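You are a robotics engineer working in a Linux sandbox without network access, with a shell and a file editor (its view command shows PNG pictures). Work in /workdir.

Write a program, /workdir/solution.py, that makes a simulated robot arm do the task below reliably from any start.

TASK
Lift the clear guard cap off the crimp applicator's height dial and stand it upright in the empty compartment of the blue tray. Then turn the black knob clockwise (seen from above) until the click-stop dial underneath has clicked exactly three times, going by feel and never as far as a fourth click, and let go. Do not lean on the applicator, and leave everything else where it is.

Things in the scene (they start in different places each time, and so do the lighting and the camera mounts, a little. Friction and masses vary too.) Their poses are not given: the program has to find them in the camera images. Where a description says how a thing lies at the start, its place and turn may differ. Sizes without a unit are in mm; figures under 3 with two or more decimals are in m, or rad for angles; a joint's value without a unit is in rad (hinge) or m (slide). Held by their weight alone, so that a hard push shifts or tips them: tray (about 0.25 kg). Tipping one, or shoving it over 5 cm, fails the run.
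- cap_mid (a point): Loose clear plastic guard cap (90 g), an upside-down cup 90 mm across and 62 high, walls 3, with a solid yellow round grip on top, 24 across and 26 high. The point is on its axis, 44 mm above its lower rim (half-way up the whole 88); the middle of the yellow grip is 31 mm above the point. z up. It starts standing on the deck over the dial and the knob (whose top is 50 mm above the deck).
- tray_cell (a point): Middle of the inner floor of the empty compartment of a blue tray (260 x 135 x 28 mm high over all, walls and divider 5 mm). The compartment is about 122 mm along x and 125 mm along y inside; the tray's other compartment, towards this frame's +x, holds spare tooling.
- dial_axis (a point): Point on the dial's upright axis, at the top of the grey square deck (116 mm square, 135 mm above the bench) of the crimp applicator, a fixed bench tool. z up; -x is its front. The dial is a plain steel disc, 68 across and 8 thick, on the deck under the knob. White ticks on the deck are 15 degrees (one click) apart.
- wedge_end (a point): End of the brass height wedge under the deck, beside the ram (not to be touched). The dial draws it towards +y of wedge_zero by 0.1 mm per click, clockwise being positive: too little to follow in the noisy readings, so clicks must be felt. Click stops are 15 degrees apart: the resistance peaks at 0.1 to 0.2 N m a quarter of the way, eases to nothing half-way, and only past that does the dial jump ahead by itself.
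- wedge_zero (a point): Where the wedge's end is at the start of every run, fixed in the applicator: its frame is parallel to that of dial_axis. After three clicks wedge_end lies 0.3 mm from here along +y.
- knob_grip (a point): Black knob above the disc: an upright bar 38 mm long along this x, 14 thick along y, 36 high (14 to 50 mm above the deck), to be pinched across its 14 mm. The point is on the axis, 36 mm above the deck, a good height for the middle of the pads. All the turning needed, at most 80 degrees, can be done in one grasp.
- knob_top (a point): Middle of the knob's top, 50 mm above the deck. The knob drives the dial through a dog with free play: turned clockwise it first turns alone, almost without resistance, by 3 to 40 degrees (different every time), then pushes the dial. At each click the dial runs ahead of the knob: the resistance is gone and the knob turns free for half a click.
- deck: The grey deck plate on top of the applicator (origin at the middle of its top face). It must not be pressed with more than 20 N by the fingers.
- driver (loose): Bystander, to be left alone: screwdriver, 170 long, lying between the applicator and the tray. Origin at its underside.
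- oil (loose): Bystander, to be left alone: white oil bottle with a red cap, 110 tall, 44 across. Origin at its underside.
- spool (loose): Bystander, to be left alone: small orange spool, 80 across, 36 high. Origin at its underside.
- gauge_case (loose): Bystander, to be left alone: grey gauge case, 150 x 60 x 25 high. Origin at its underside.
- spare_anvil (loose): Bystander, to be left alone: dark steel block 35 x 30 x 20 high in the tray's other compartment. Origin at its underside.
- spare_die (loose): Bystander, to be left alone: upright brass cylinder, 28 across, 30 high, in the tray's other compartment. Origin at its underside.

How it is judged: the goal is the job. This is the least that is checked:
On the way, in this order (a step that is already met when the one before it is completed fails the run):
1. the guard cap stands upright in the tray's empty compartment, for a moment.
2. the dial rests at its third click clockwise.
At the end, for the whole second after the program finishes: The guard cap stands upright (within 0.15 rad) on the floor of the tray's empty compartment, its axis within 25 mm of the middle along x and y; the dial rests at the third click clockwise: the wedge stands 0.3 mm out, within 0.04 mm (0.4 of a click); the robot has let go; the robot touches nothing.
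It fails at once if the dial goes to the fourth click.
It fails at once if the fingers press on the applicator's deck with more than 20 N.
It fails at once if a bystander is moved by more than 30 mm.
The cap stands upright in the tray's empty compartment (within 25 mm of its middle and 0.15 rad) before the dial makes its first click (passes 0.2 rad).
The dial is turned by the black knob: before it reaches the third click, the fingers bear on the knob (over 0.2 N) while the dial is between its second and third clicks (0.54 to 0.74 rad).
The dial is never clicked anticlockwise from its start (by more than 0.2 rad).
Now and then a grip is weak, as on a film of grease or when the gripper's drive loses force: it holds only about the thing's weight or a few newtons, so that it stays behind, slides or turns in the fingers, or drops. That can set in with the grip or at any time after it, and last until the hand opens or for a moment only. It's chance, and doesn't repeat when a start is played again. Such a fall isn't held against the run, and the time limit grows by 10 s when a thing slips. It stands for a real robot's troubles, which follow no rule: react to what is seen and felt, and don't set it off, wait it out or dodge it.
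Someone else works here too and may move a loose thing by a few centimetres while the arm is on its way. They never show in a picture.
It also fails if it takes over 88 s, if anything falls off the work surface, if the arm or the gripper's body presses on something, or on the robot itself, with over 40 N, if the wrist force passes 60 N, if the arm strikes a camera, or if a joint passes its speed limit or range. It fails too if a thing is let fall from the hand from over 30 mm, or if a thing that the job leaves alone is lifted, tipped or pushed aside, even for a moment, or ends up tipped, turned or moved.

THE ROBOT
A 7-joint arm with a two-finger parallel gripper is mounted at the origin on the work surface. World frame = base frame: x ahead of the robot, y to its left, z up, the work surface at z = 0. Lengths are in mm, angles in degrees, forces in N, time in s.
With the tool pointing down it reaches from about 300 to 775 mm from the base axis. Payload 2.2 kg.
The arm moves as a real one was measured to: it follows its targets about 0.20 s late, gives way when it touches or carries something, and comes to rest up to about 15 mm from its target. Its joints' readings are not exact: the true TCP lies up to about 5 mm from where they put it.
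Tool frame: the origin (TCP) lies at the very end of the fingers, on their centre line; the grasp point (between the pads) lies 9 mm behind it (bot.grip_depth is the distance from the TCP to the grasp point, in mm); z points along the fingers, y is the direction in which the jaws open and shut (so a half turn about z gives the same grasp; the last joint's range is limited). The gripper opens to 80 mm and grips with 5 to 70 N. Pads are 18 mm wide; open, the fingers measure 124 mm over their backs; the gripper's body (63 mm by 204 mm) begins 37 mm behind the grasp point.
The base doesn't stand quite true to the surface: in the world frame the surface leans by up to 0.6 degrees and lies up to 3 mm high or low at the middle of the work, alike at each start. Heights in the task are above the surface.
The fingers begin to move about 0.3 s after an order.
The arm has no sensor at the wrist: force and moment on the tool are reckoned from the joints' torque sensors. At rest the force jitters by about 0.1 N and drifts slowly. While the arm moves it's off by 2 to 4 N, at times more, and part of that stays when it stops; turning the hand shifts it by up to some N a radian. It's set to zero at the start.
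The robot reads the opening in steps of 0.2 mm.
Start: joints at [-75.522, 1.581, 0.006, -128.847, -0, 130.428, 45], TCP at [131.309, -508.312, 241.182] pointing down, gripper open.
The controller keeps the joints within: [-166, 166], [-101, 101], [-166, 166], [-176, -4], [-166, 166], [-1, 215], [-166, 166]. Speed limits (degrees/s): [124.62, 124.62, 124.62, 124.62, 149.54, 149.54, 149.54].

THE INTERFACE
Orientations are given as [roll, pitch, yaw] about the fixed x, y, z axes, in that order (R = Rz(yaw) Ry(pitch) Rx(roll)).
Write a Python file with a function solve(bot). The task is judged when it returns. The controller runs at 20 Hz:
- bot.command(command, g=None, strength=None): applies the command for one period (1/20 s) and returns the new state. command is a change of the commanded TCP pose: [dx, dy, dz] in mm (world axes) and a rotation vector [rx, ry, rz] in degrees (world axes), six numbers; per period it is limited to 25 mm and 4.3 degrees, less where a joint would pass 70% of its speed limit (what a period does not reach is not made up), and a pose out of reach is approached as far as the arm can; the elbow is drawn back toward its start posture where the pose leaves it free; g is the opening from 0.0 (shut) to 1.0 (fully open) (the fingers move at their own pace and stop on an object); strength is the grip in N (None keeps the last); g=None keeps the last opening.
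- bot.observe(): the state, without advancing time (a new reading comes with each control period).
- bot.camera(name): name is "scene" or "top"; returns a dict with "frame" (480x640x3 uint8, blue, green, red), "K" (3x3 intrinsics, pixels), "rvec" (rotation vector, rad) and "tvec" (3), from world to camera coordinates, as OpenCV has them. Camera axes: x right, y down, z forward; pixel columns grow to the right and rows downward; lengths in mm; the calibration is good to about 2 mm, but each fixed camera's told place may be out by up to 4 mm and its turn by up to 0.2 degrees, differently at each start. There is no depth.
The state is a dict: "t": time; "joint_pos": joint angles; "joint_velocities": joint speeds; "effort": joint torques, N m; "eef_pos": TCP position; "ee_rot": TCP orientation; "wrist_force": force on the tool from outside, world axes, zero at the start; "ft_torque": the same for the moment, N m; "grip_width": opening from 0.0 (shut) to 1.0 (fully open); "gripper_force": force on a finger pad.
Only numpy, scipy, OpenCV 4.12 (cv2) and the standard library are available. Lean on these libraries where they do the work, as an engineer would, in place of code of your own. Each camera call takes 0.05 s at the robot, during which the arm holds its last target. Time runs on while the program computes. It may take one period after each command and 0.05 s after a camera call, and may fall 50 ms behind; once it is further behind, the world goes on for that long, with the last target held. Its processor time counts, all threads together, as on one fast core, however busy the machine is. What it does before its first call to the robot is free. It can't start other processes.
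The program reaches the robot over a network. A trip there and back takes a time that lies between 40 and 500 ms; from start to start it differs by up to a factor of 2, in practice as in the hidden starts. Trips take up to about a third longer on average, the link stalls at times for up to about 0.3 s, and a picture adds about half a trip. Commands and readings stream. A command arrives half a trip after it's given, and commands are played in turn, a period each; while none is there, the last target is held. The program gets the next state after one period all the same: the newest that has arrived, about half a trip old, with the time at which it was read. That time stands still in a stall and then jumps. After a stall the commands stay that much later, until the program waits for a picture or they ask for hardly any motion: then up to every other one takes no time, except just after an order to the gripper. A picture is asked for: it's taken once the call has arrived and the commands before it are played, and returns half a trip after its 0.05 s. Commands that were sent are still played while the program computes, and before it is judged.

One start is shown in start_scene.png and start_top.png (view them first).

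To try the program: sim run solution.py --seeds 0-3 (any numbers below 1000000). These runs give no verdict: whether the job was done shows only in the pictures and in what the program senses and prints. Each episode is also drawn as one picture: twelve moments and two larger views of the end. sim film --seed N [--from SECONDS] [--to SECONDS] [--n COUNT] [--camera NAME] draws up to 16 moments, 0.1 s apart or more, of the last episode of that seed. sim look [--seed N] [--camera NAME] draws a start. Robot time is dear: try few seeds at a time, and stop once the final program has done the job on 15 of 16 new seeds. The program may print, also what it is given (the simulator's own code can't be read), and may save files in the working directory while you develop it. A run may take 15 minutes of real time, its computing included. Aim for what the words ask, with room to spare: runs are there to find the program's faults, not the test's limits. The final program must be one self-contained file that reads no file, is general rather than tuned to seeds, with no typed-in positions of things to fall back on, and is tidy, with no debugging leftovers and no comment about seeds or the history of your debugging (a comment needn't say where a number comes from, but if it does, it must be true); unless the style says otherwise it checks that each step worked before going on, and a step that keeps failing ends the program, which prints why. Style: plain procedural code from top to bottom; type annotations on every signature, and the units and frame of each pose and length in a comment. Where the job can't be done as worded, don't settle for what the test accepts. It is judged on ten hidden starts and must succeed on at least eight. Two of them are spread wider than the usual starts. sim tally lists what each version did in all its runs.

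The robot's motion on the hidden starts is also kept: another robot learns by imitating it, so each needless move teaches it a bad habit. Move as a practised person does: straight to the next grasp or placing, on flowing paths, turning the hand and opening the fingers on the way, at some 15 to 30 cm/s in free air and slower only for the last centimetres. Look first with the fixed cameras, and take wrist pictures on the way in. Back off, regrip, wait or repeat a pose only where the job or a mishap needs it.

View /workdir/start_scene.png

View /workdir/start_top.png

```bash
cd /workdir; ls -la; sim --help; sim run --help; sim look --help; sim film --help; nproc; python3 -V
```

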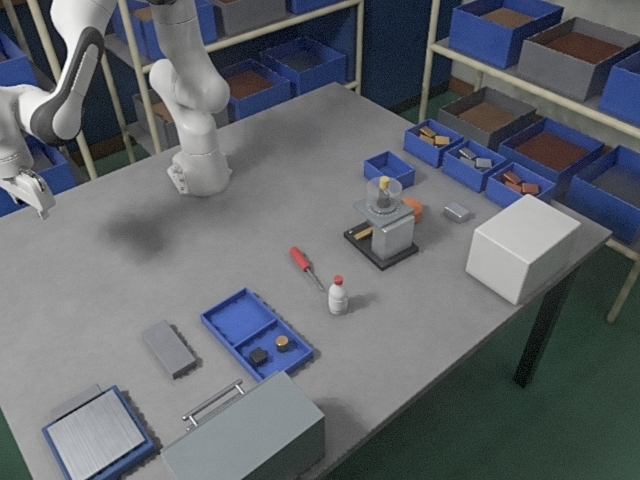

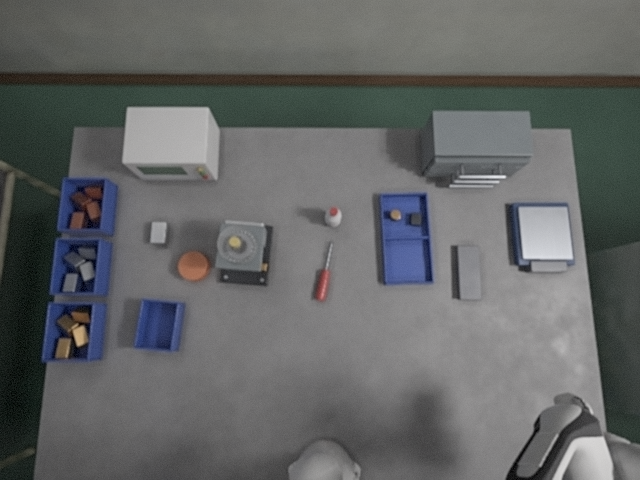

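```text
total 880
drwxr-xr-x  3 agent agent   4096 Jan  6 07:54 .
drwxr-xr-x 23 root  root    4096 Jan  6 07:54 ..
drwxr-xr-x  2 agent agent   4096 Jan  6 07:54 pics
-rw-r--r--  1 agent agent 476254 Jan  1  1970 start_scene.png
-rw-r--r--  1 agent agent 405826 Jan  1  1970 start_top.png
usage: sim [-h] {run,look,film,tally} ...

positional arguments:
  {run,look,film,tally}

options:
  -h, --help            show this help message and exit
usage: sim run [-h] [--seeds SEEDS] [--film] program

positional arguments:
  program

options:
  -h, --help     show this help message and exit
  --seeds SEEDS
  --film
usage: sim look [-h] [--seed SEED] [--camera CAMERA]

options:
  -h, --help       show this help message and exit
  --seed SEED
  --camera CAMERA
usage: sim film [-h] [--seed SEED] [--from START] [--to STOP] [--n N]
                [--camera CAMERA]

options:
  -h, --help       show this help message and exit
  --seed SEED
  --from START
  --to STOP
  --n N
  --camera CAMERA
4
Python 3.13.15
```

```bash
cd /workdir; ls pics; sim look --seed 1; sim look --seed 2 --camera top; ls -la pics; sim tally; python3 -c "import matplotlib; print('mpl')"; pip list 2>/dev/null
```

```text
picture: /workdir/pics/look_1.png
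picture: /workdir/pics/look_2.png
total 892
drwxr-xr-x 2 agent agent   4096 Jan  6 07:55 .
drwxr-xr-x 3 agent agent   4096 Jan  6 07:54 ..
-rw-r--r-- 1 agent agent 490002 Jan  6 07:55 look_1.png
-rw-r--r-- 1 agent agent 411659 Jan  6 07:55 look_2.png
no runs yet
Traceback (most recent call last):
  File "<string>", line 1, in <module>
    import matplotlib; print('mpl')
    ^^^^^^^^^^^^^^^^^
ModuleNotFoundError: No module named 'matplotlib'
```

```bash
cd /workdir; mkdir -p data; cat > cap.py <<'E'
import numpy as np, pickle, time, os
def solve(bot):
    s=bot.observe(); print(s, bot.grip_depth)
    d={'scene':[], 'top':[]}
    for i in range(3):
        for n in d:
            d[n].append(bot.camera(n)); print(bot.observe()['t'])
    k=len(os.listdir('/workdir/data'))
    pickle.dump(d,open('/workdir/data/c_%d.pkl'%time.time_ns(),'wb'))
    for n in d: print({k:v for k,v in d[n][0].items() if k!='frame'})
E
sim run cap.py --seeds 0-1; ls data pics
```

```text
seed 0: ran (2.0 s)
  peaks (forces smoothed over 0.04 s; joint_speed as a share of its limit): {'wrist_N': 0.04, 'joint_speed': 0.0}
  printed:
    {'t': 0.0, 'joint_pos': array([-7.55219853e+01,  1.75739235e+00,  6.53509024e-03, -1.28813796e+02,
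            1.91014603e-06,  1.30408190e+02,  4.50008999e+01]), 'joint_velocities': array([-0.11277061,  0.01246193, -0.09609874,  0.0512945 ,  0.05743607,
            0.16315793,  0.01951759]), 'effort': array([  0.17298002, -29.5433677 ,   0.20600704,  21.17401559,
             0.47637016,   2.35932715,   0.04484458]), 'eef_pos': array([ 131.28054922, -508.18829438,  239.78805537]), 'ee_rot': array([-1.79999801e+02,  1.62998649e-01, -7.55164200e+01]), 'wrist_force': array([0., 0., 0.]), 'ft_torque': array([-0.0018424 , -0.00119173, -0.00277126]), 'gripper_force': 0.0, 'grip_width': 0.9988571428571428} 8.8
    0.1
    0.2167
    0.3333
    0.45
    0.5667
    0.6833
    {'K': array([[561.09511842,   0.        , 322.18636664],
           [  0.        , 561.09511842, 236.63887566],
           [  0.        ,   0.        ,   1.        ]]), 'rvec': array([ 2.16361247,  0.99356107, -0.42420712]), 'tvec': array([-390.39565867, -207.41725797, 1743.33492053])}
    {'K': array([[444.22843614,   0.        , 317.64196069],
           [  0.        , 444.22843614, 231.96932969],
           [  0.        ,   0.        ,   1.        ]]), 'rvec': array([ 2.11937172, -2.13121709,  0.2023434 ]), 'tvec': array([   6.88448455,  602.51877731, 1158.92455076])}
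seed 1: ran (1.97 s)
  peaks (forces smoothed over 0.04 s; joint_speed as a share of its limit): {'wrist_N': 0.04, 'joint_speed': 0.0}
  printed:
    {'t': 0.0, 'joint_pos': array([-7.55214753e+01,  1.75785969e+00,  5.82392269e-03, -1.28814304e+02,
            1.45964139e-04,  1.30409539e+02,  4.49998919e+01]), 'joint_velocities': array([-0.09626359,  0.05438386,  0.11926744,  0.14894923,  0.07160581,
            0.07747359,  0.05185786]), 'effort': array([  0.17384886, -29.53690272,   0.20911499,  21.18171142,
             0.48212909,   2.36181015,   0.04474336]), 'eef_pos': array([ 131.27920177, -508.18947314,  239.78199759]), 'ee_rot': array([-1.79999710e+02,  1.62624748e-01, -7.55157064e+01]), 'wrist_force': array([0., 0., 0.]), 'ft_torque': array([ 0.0027347 , -0.00625688,  0.00185116]), 'gripper_force': 0.0, 'grip_width': 0.9988571428571428} 8.8
    0.0917
    0.2083
    0.3167
    0.425
    0.5417
    0.65
    {'K': array([[561.09511842,   0.        , 322.18636664],
           [  0.        , 561.09511842, 236.63887566],
           [  0.        ,   0.        ,   1.        ]]), 'rvec': array([ 2.14322323,  0.963733  , -0.42193285]), 'tvec': array([-404.92533786, -191.4005559 , 1729.09646018])}
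    {'K': array([[444.22843614,   0.        , 317.64196069],
           [  0.        , 444.22843614, 231.96932969],
           [  0.        ,   0.        ,   1.        ]]), 'rvec': array([ 2.0725213 , -2.16291274,  0.20385491]), 'tvec': array([  41.8710798 ,  600.38862603, 1179.21919411])}
2 run
data:
c_1799222129878658488.pkl
c_1799222131226279666.pkl

pics:
look_1.png
look_2.png
```

```bash
cd /workdir; sim run cap.py --seeds 2-11 >/dev/null; ls data pics; sim tally; cat > v.py <<'E'
import numpy as np, pickle, glob, cv2
D=[pickle.load(open(f,'rb')) for f in sorted(glob.glob('/workdir/data/c_*.pkl'))]
E
python3 -c "
from v import *
for n in ('top','scene'):
  ims=[d[n][0]['frame'] for d in D]
  cv2.imwrite('pics/m_%s.png'%n,np.vstack([np.hstack(ims[i:i+3]) for i in range(0,12,3)]))
for d in D:
  for n in d:
    c=d[n][0];R=cv2.Rodrigues(c['rvec'])[0];print(n,(-R.T@c['tvec']).round(),end=' ')
  print(np.std(d['top'][0]['frame'].astype(float)-d['top'][1]['frame'])/1.41)
"
```

View /workdir/pics/m_top.png

View /workdir/pics/m_scene.png

```text
data:
c_1799222129878658488.pkl
c_1799222131226279666.pkl
c_1799222146771297752.pkl
c_1799222147962310009.pkl
c_1799222147971327413.pkl
c_1799222147987585638.pkl
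c_1799222154129403341.pkl
c_1799222155599158733.pkl
c_1799222155599332496.pkl
c_1799222155615710579.pkl
c_1799222160221194585.pkl
c_1799222161514042947.pkl

pics:
look_1.png
look_2.png
version 1, cap.py: 12 runs, on seeds 0-11; peak wrist force 0 N, highest fall 0 mm, largest shift of a thing to be left alone 0 mm
The program as it stands hasn't run.
scene [1318. -632. 1027.] top [ 363.   18. 1273.] 2.3049969330365117
scene [1316. -610. 1063.] top [ 377.    8. 1250.] 2.5818560828674464
scene [1336. -606. 1051.] top [ 372.   36. 1276.] 2.788074858796576
scene [1335. -622. 1052.] top [ 386.   19. 1277.] 2.5473431447536026
scene [1332. -596. 1050.] top [ 363.    5. 1277.] 2.4744929838176413
scene [1321. -624. 1050.] top [ 371.   31. 1264.] 2.807908359565796
scene [1317. -618. 1056.] top [ 399.    4. 1265.] 2.492677720504162
scene [1348. -612. 1025.] top [ 393.   28. 1267.] 2.999707629074548
scene [1325. -604. 1037.] top [ 371.   17. 1277.] 2.645066887715083
scene [1311. -629. 1025.] top [ 360.   10. 1257.] 2.4978982256828757
scene [1319. -607. 1048.] top [ 398.   10. 1283.] 2.737101467566593
scene [1311. -594. 1050.] top [ 370.   11. 1283.] 2.5571315138751647
```

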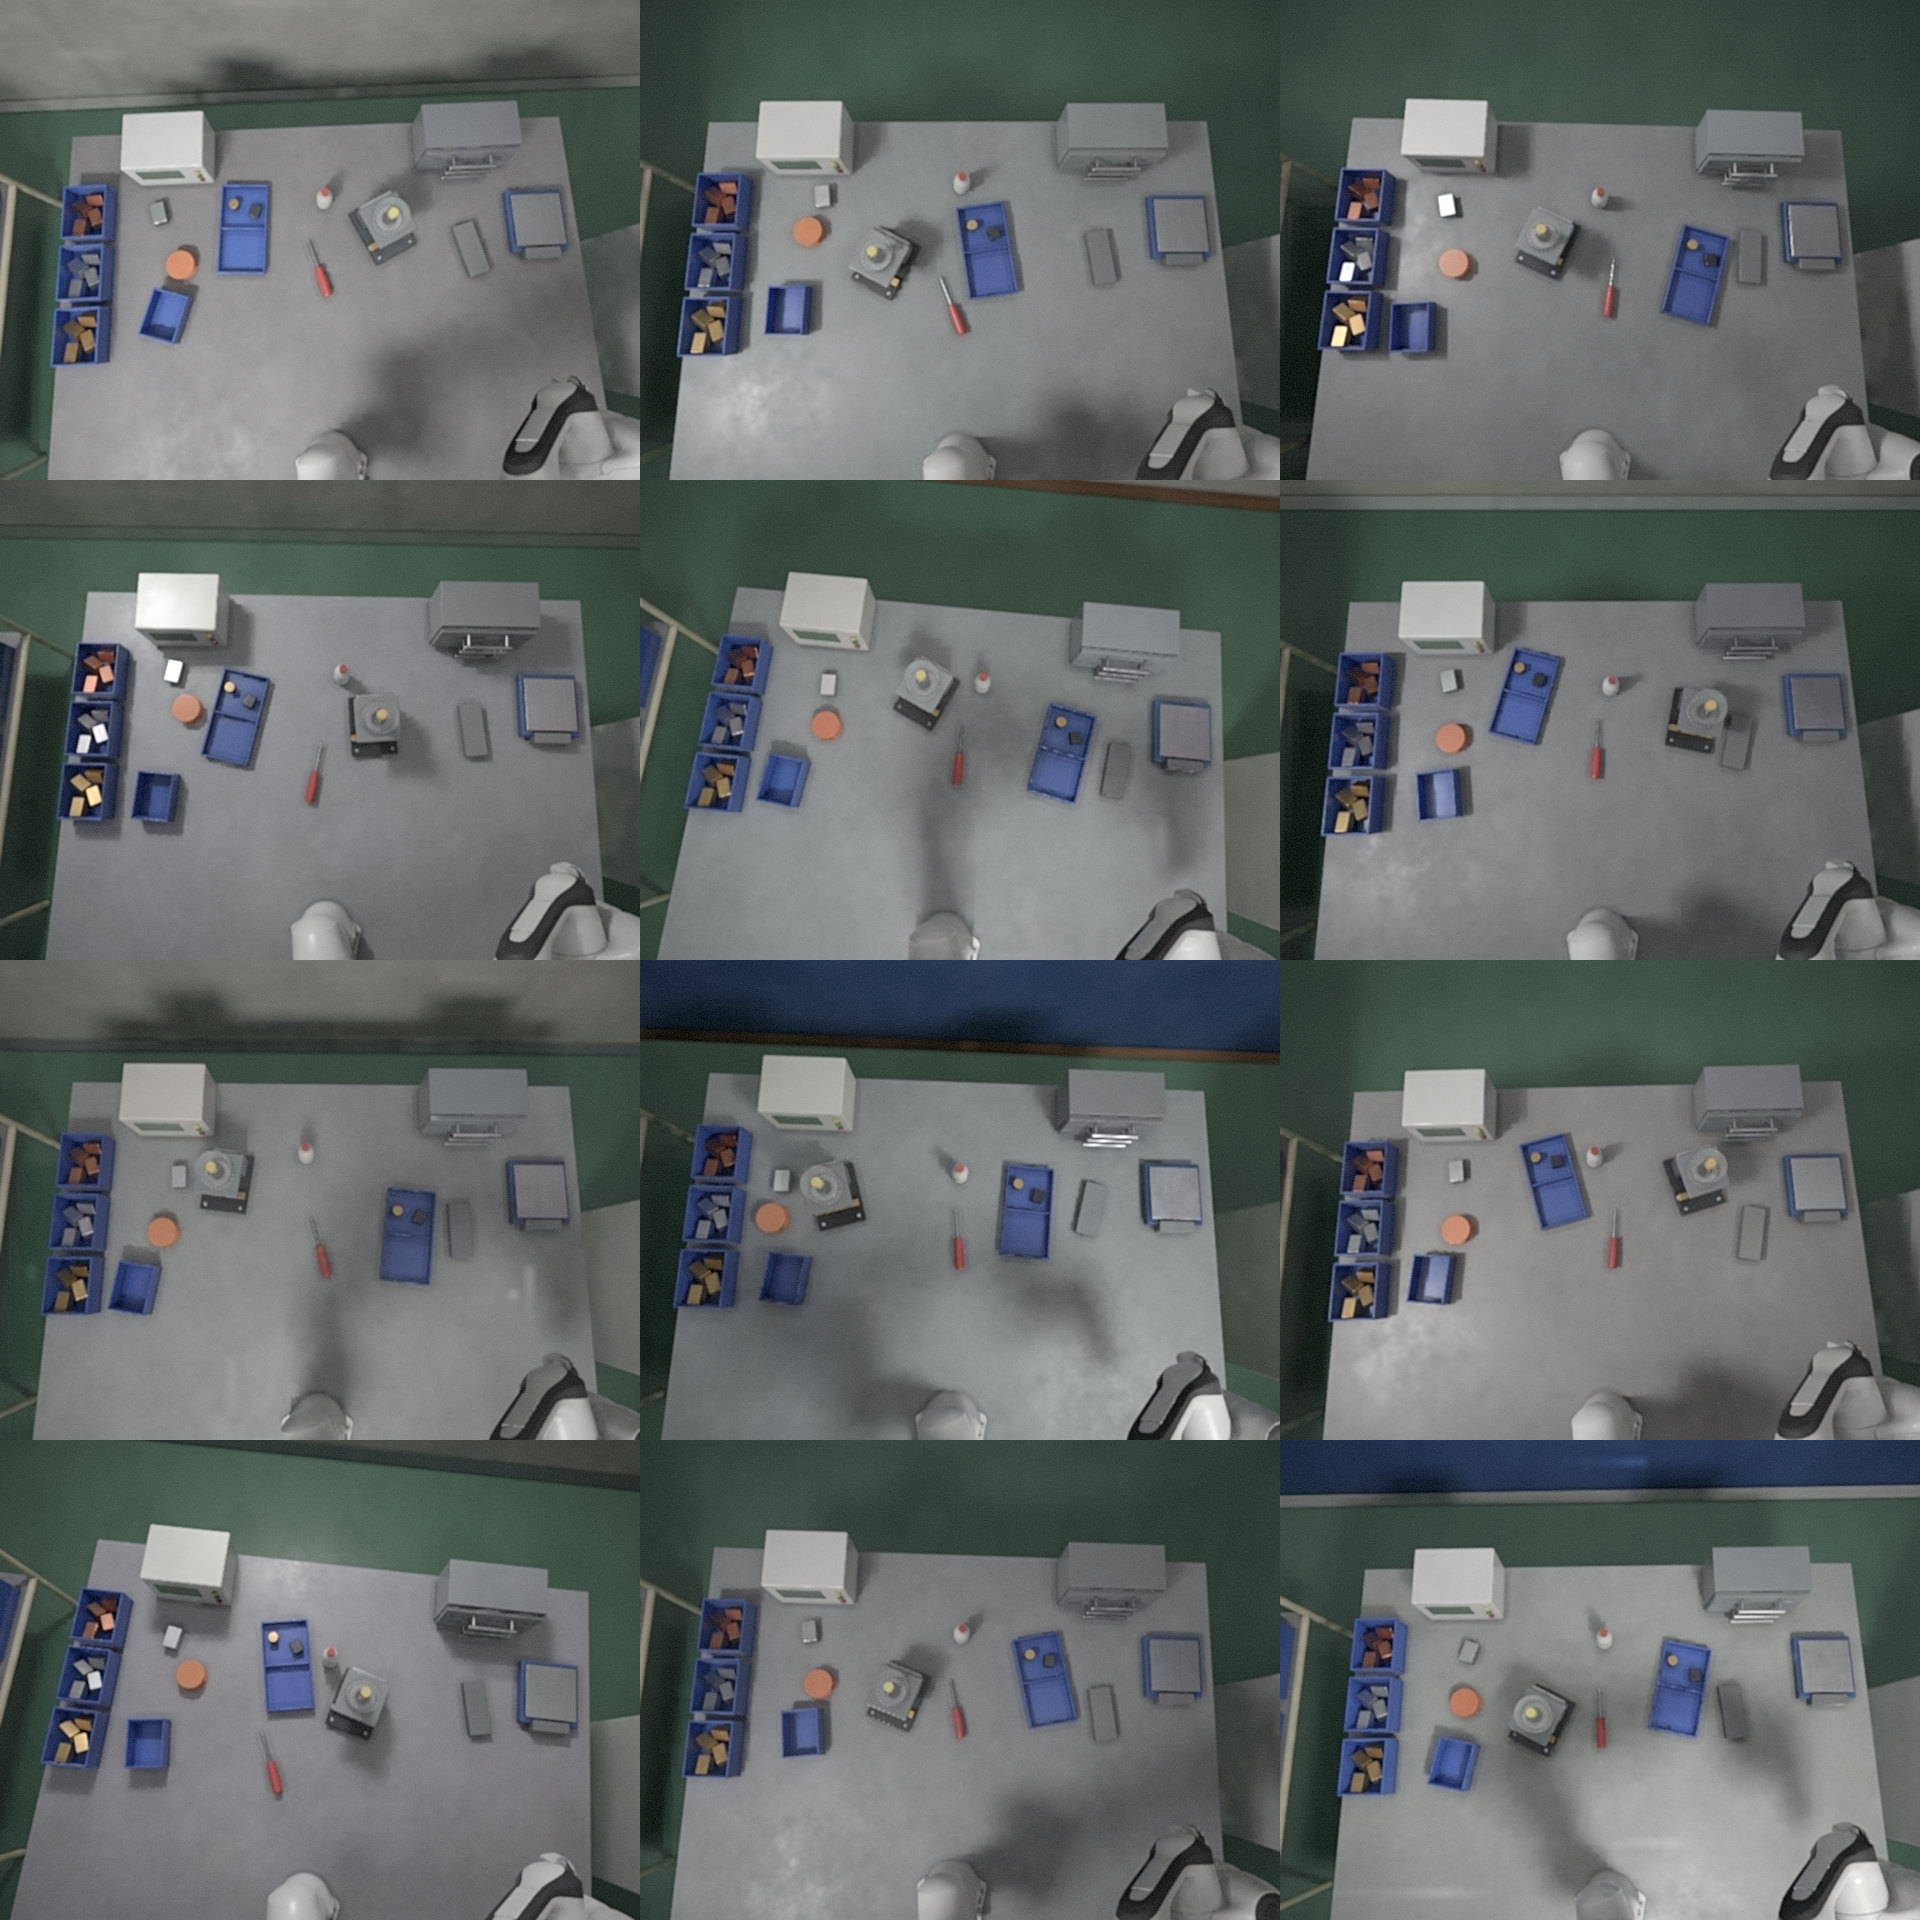

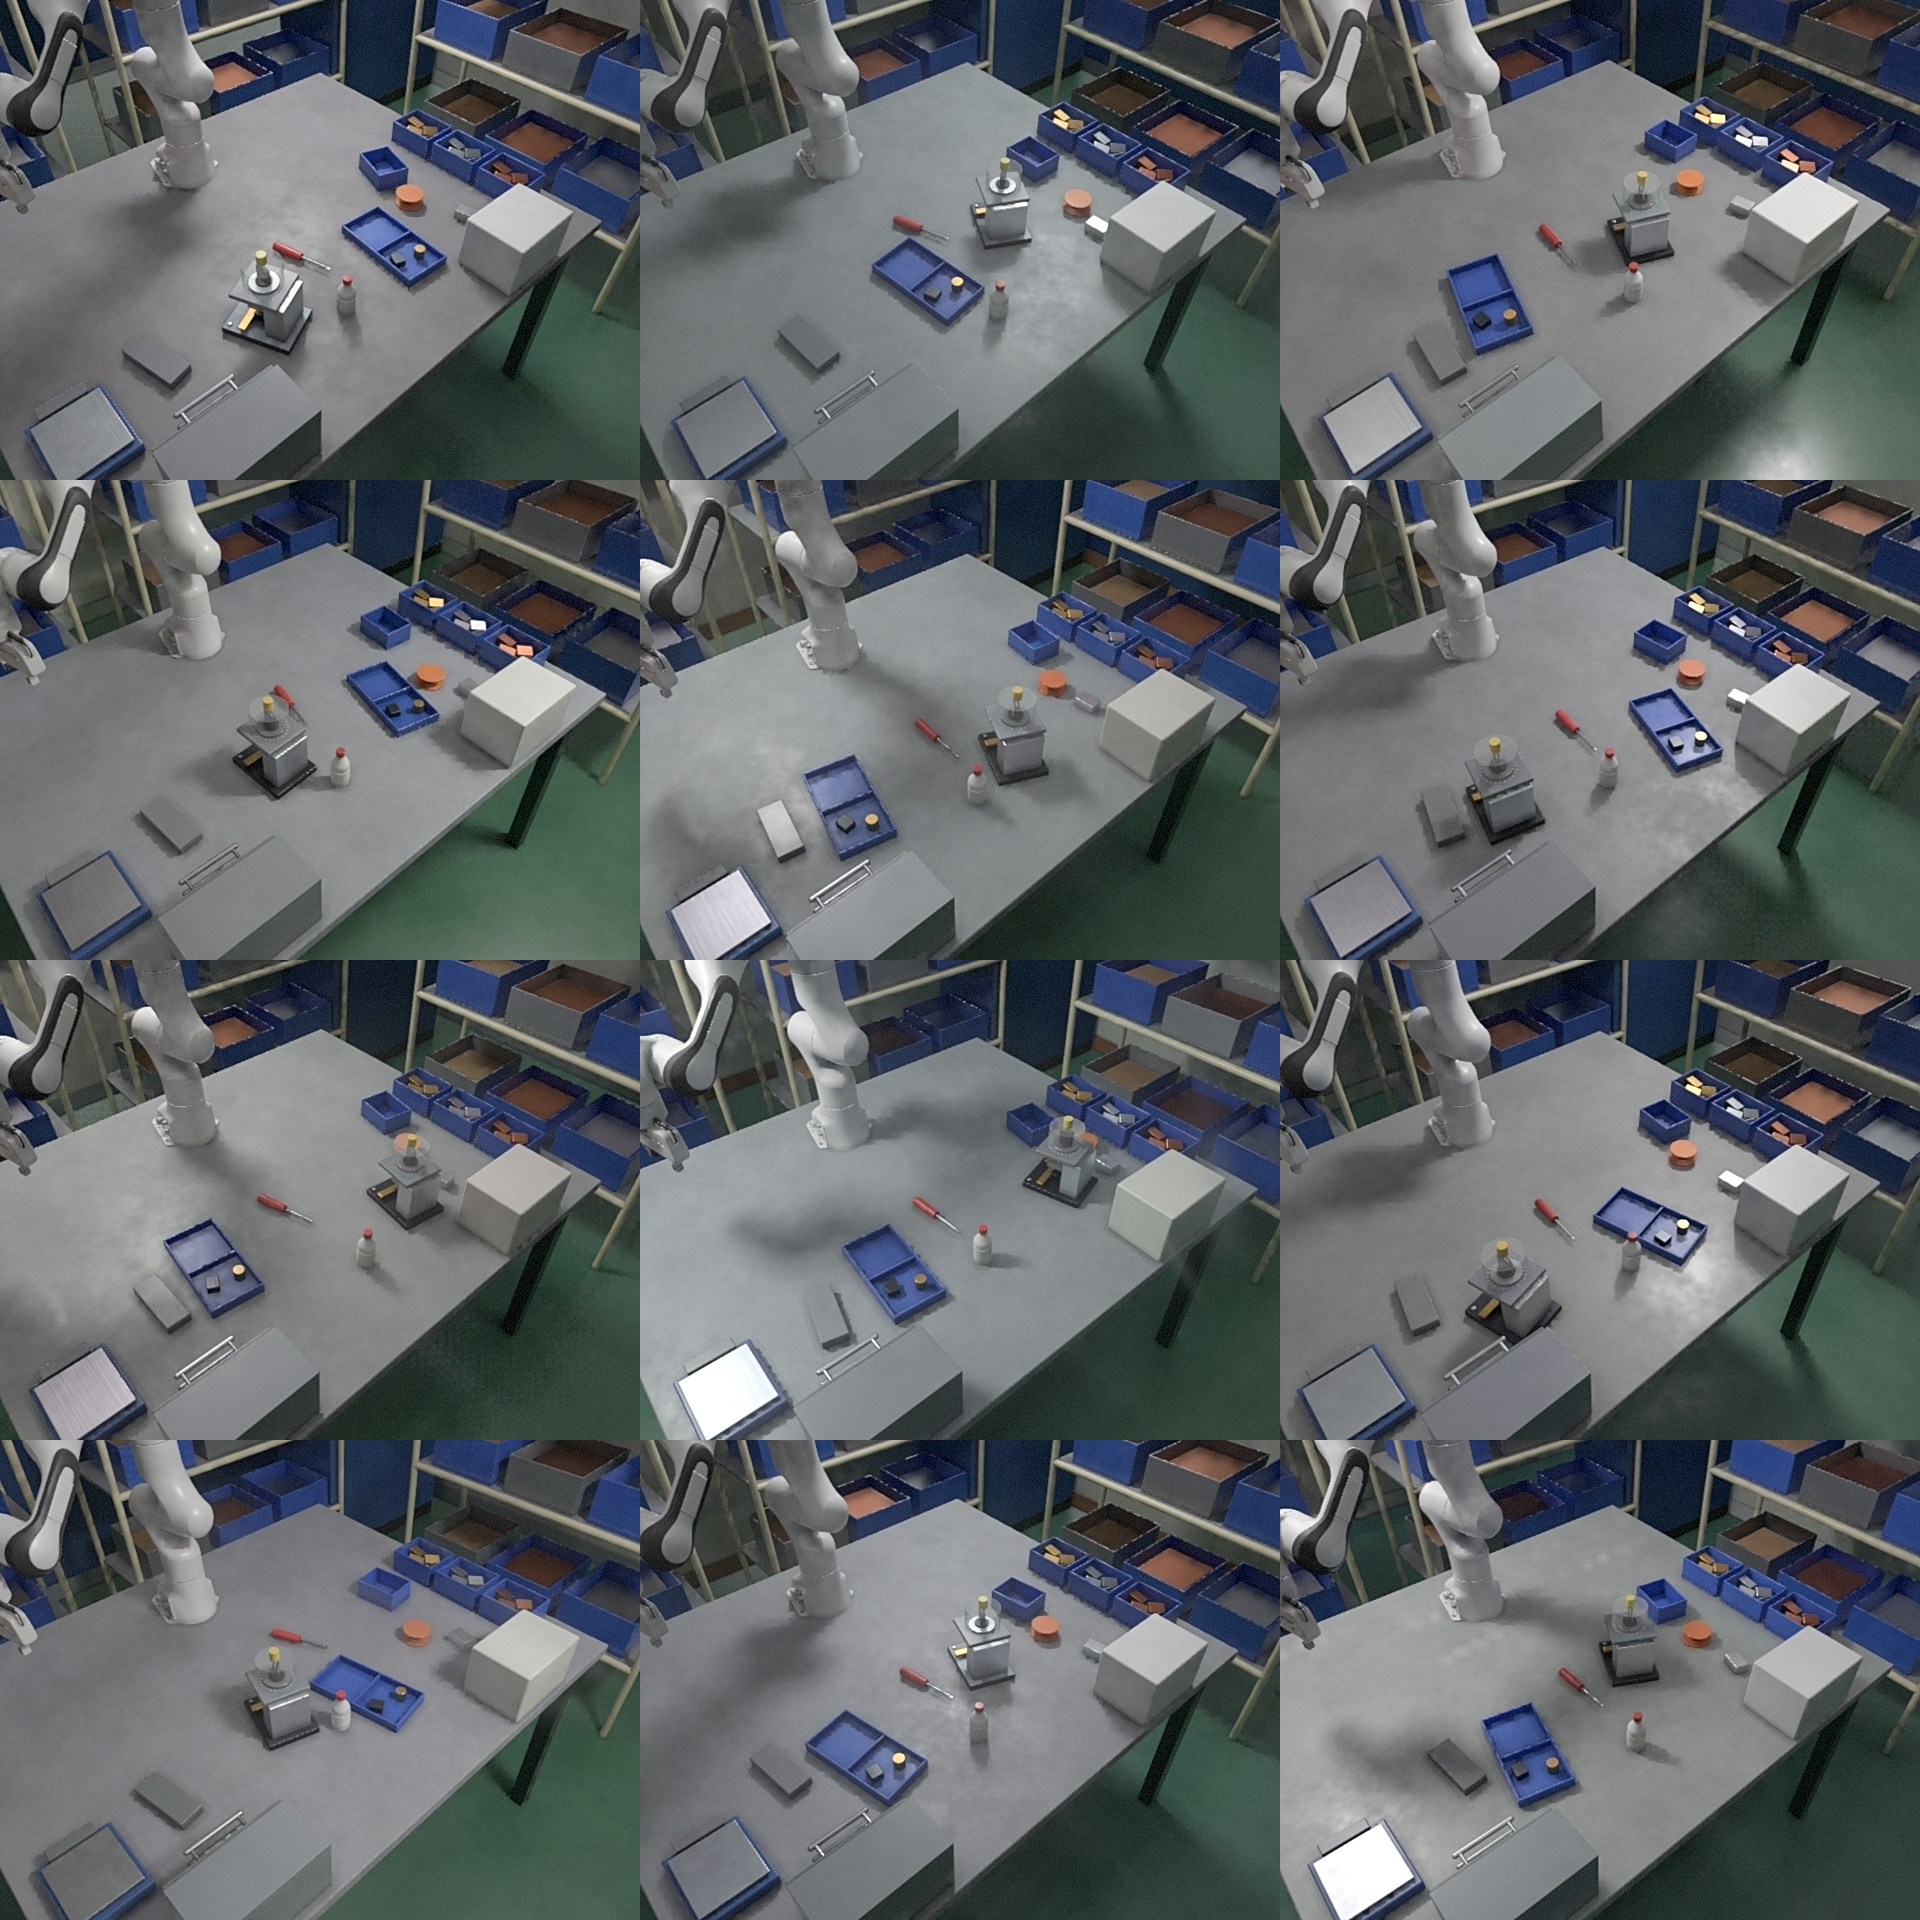

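```bash
cd /workdir; cat >> v.py <<'E'
def proj(c,P):
    return cv2.projectPoints(np.asarray(P,float).reshape(-1,3),c['rvec'],c['tvec'],c['K'],None)[0].reshape(-1,2)
def back(c,uv,z):
    R=cv2.Rodrigues(c['rvec'])[0];o=-R.T@c['tvec'];d=R.T@np.linalg.solve(c['K'],[uv[0],uv[1],1]);return o+d*(z-o[2])/d[2]
def crop(im,uv,r=40,s=6):
    return cv2.resize(cv2.getRectSubPix(im,(2*r,2*r),(float(round(uv[0]))+.5,float(round(uv[1]))+.5)),None,fx=s,fy=s,interpolation=cv2.INTER_CUBIC)
def mont(ims,w):
    ims=list(ims)
    while len(ims)%w: ims.append(ims[0]*0)
    return np.vstack([np.hstack(ims[i:i+w]) for i in range(0,len(ims),w)])
E
cat > t1.py <<'E'
from v import *
A=[];B=[]
for d in D:
  out={}
  for n in d:
    c=d[n][0];h=cv2.cvtColor(cv2.GaussianBlur(c['frame'],(0,0),.8),cv2.COLOR_BGR2HSV)
    m=cv2.inRange(h,(22,80,70),(35,255,255));k,l,st,ce=cv2.connectedComponentsWithStats(m)
    out[n]=[(back(c,ce[i],215 if n=='top' else 210),st[i,4],np.median(h[l==i],0)) for i in range(1,k) if st[i,4]>12]
  best=min(((np.linalg.norm((a[0]-b[0])[:2]),i,j) for i,a in enumerate(out['top']) for j,b in enumerate(out['scene'])))
  a=out['top'][best[1]];b=out['scene'][best[2]];print(len(out['top']),len(out['scene']),a[0].round(1),a[1:],b[0].round(1),b[1:])
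  p=a[0].copy();p[2]=150
  A.append(crop(d['top'][0]['frame'],proj(d['top'][0],p)[0]));B.append(crop(d['scene'][0]['frame'],proj(d['scene'][0],p)[0]))
cv2.imwrite('pics/a.png',mont(A,4));cv2.imwrite('pics/b.png',mont(B,4))
E
python3 t1.py
```

View /workdir/pics/a.png

View /workdir/pics/b.png

```text
Traceback (most recent call last):
  File "/workdir/t1.py", line 9, in <module>
    best=min(((np.linalg.norm((a[0]-b[0])[:2]),i,j) for i,a in enumerate(out['top']) for j,b in enumerate(out['scene'])))
ValueError: min() iterable argument is empty
```

```text
The path /workdir/pics/a.png does not exist. Please provide a valid path.
```

```text
The path /workdir/pics/b.png does not exist. Please provide a valid path.
```

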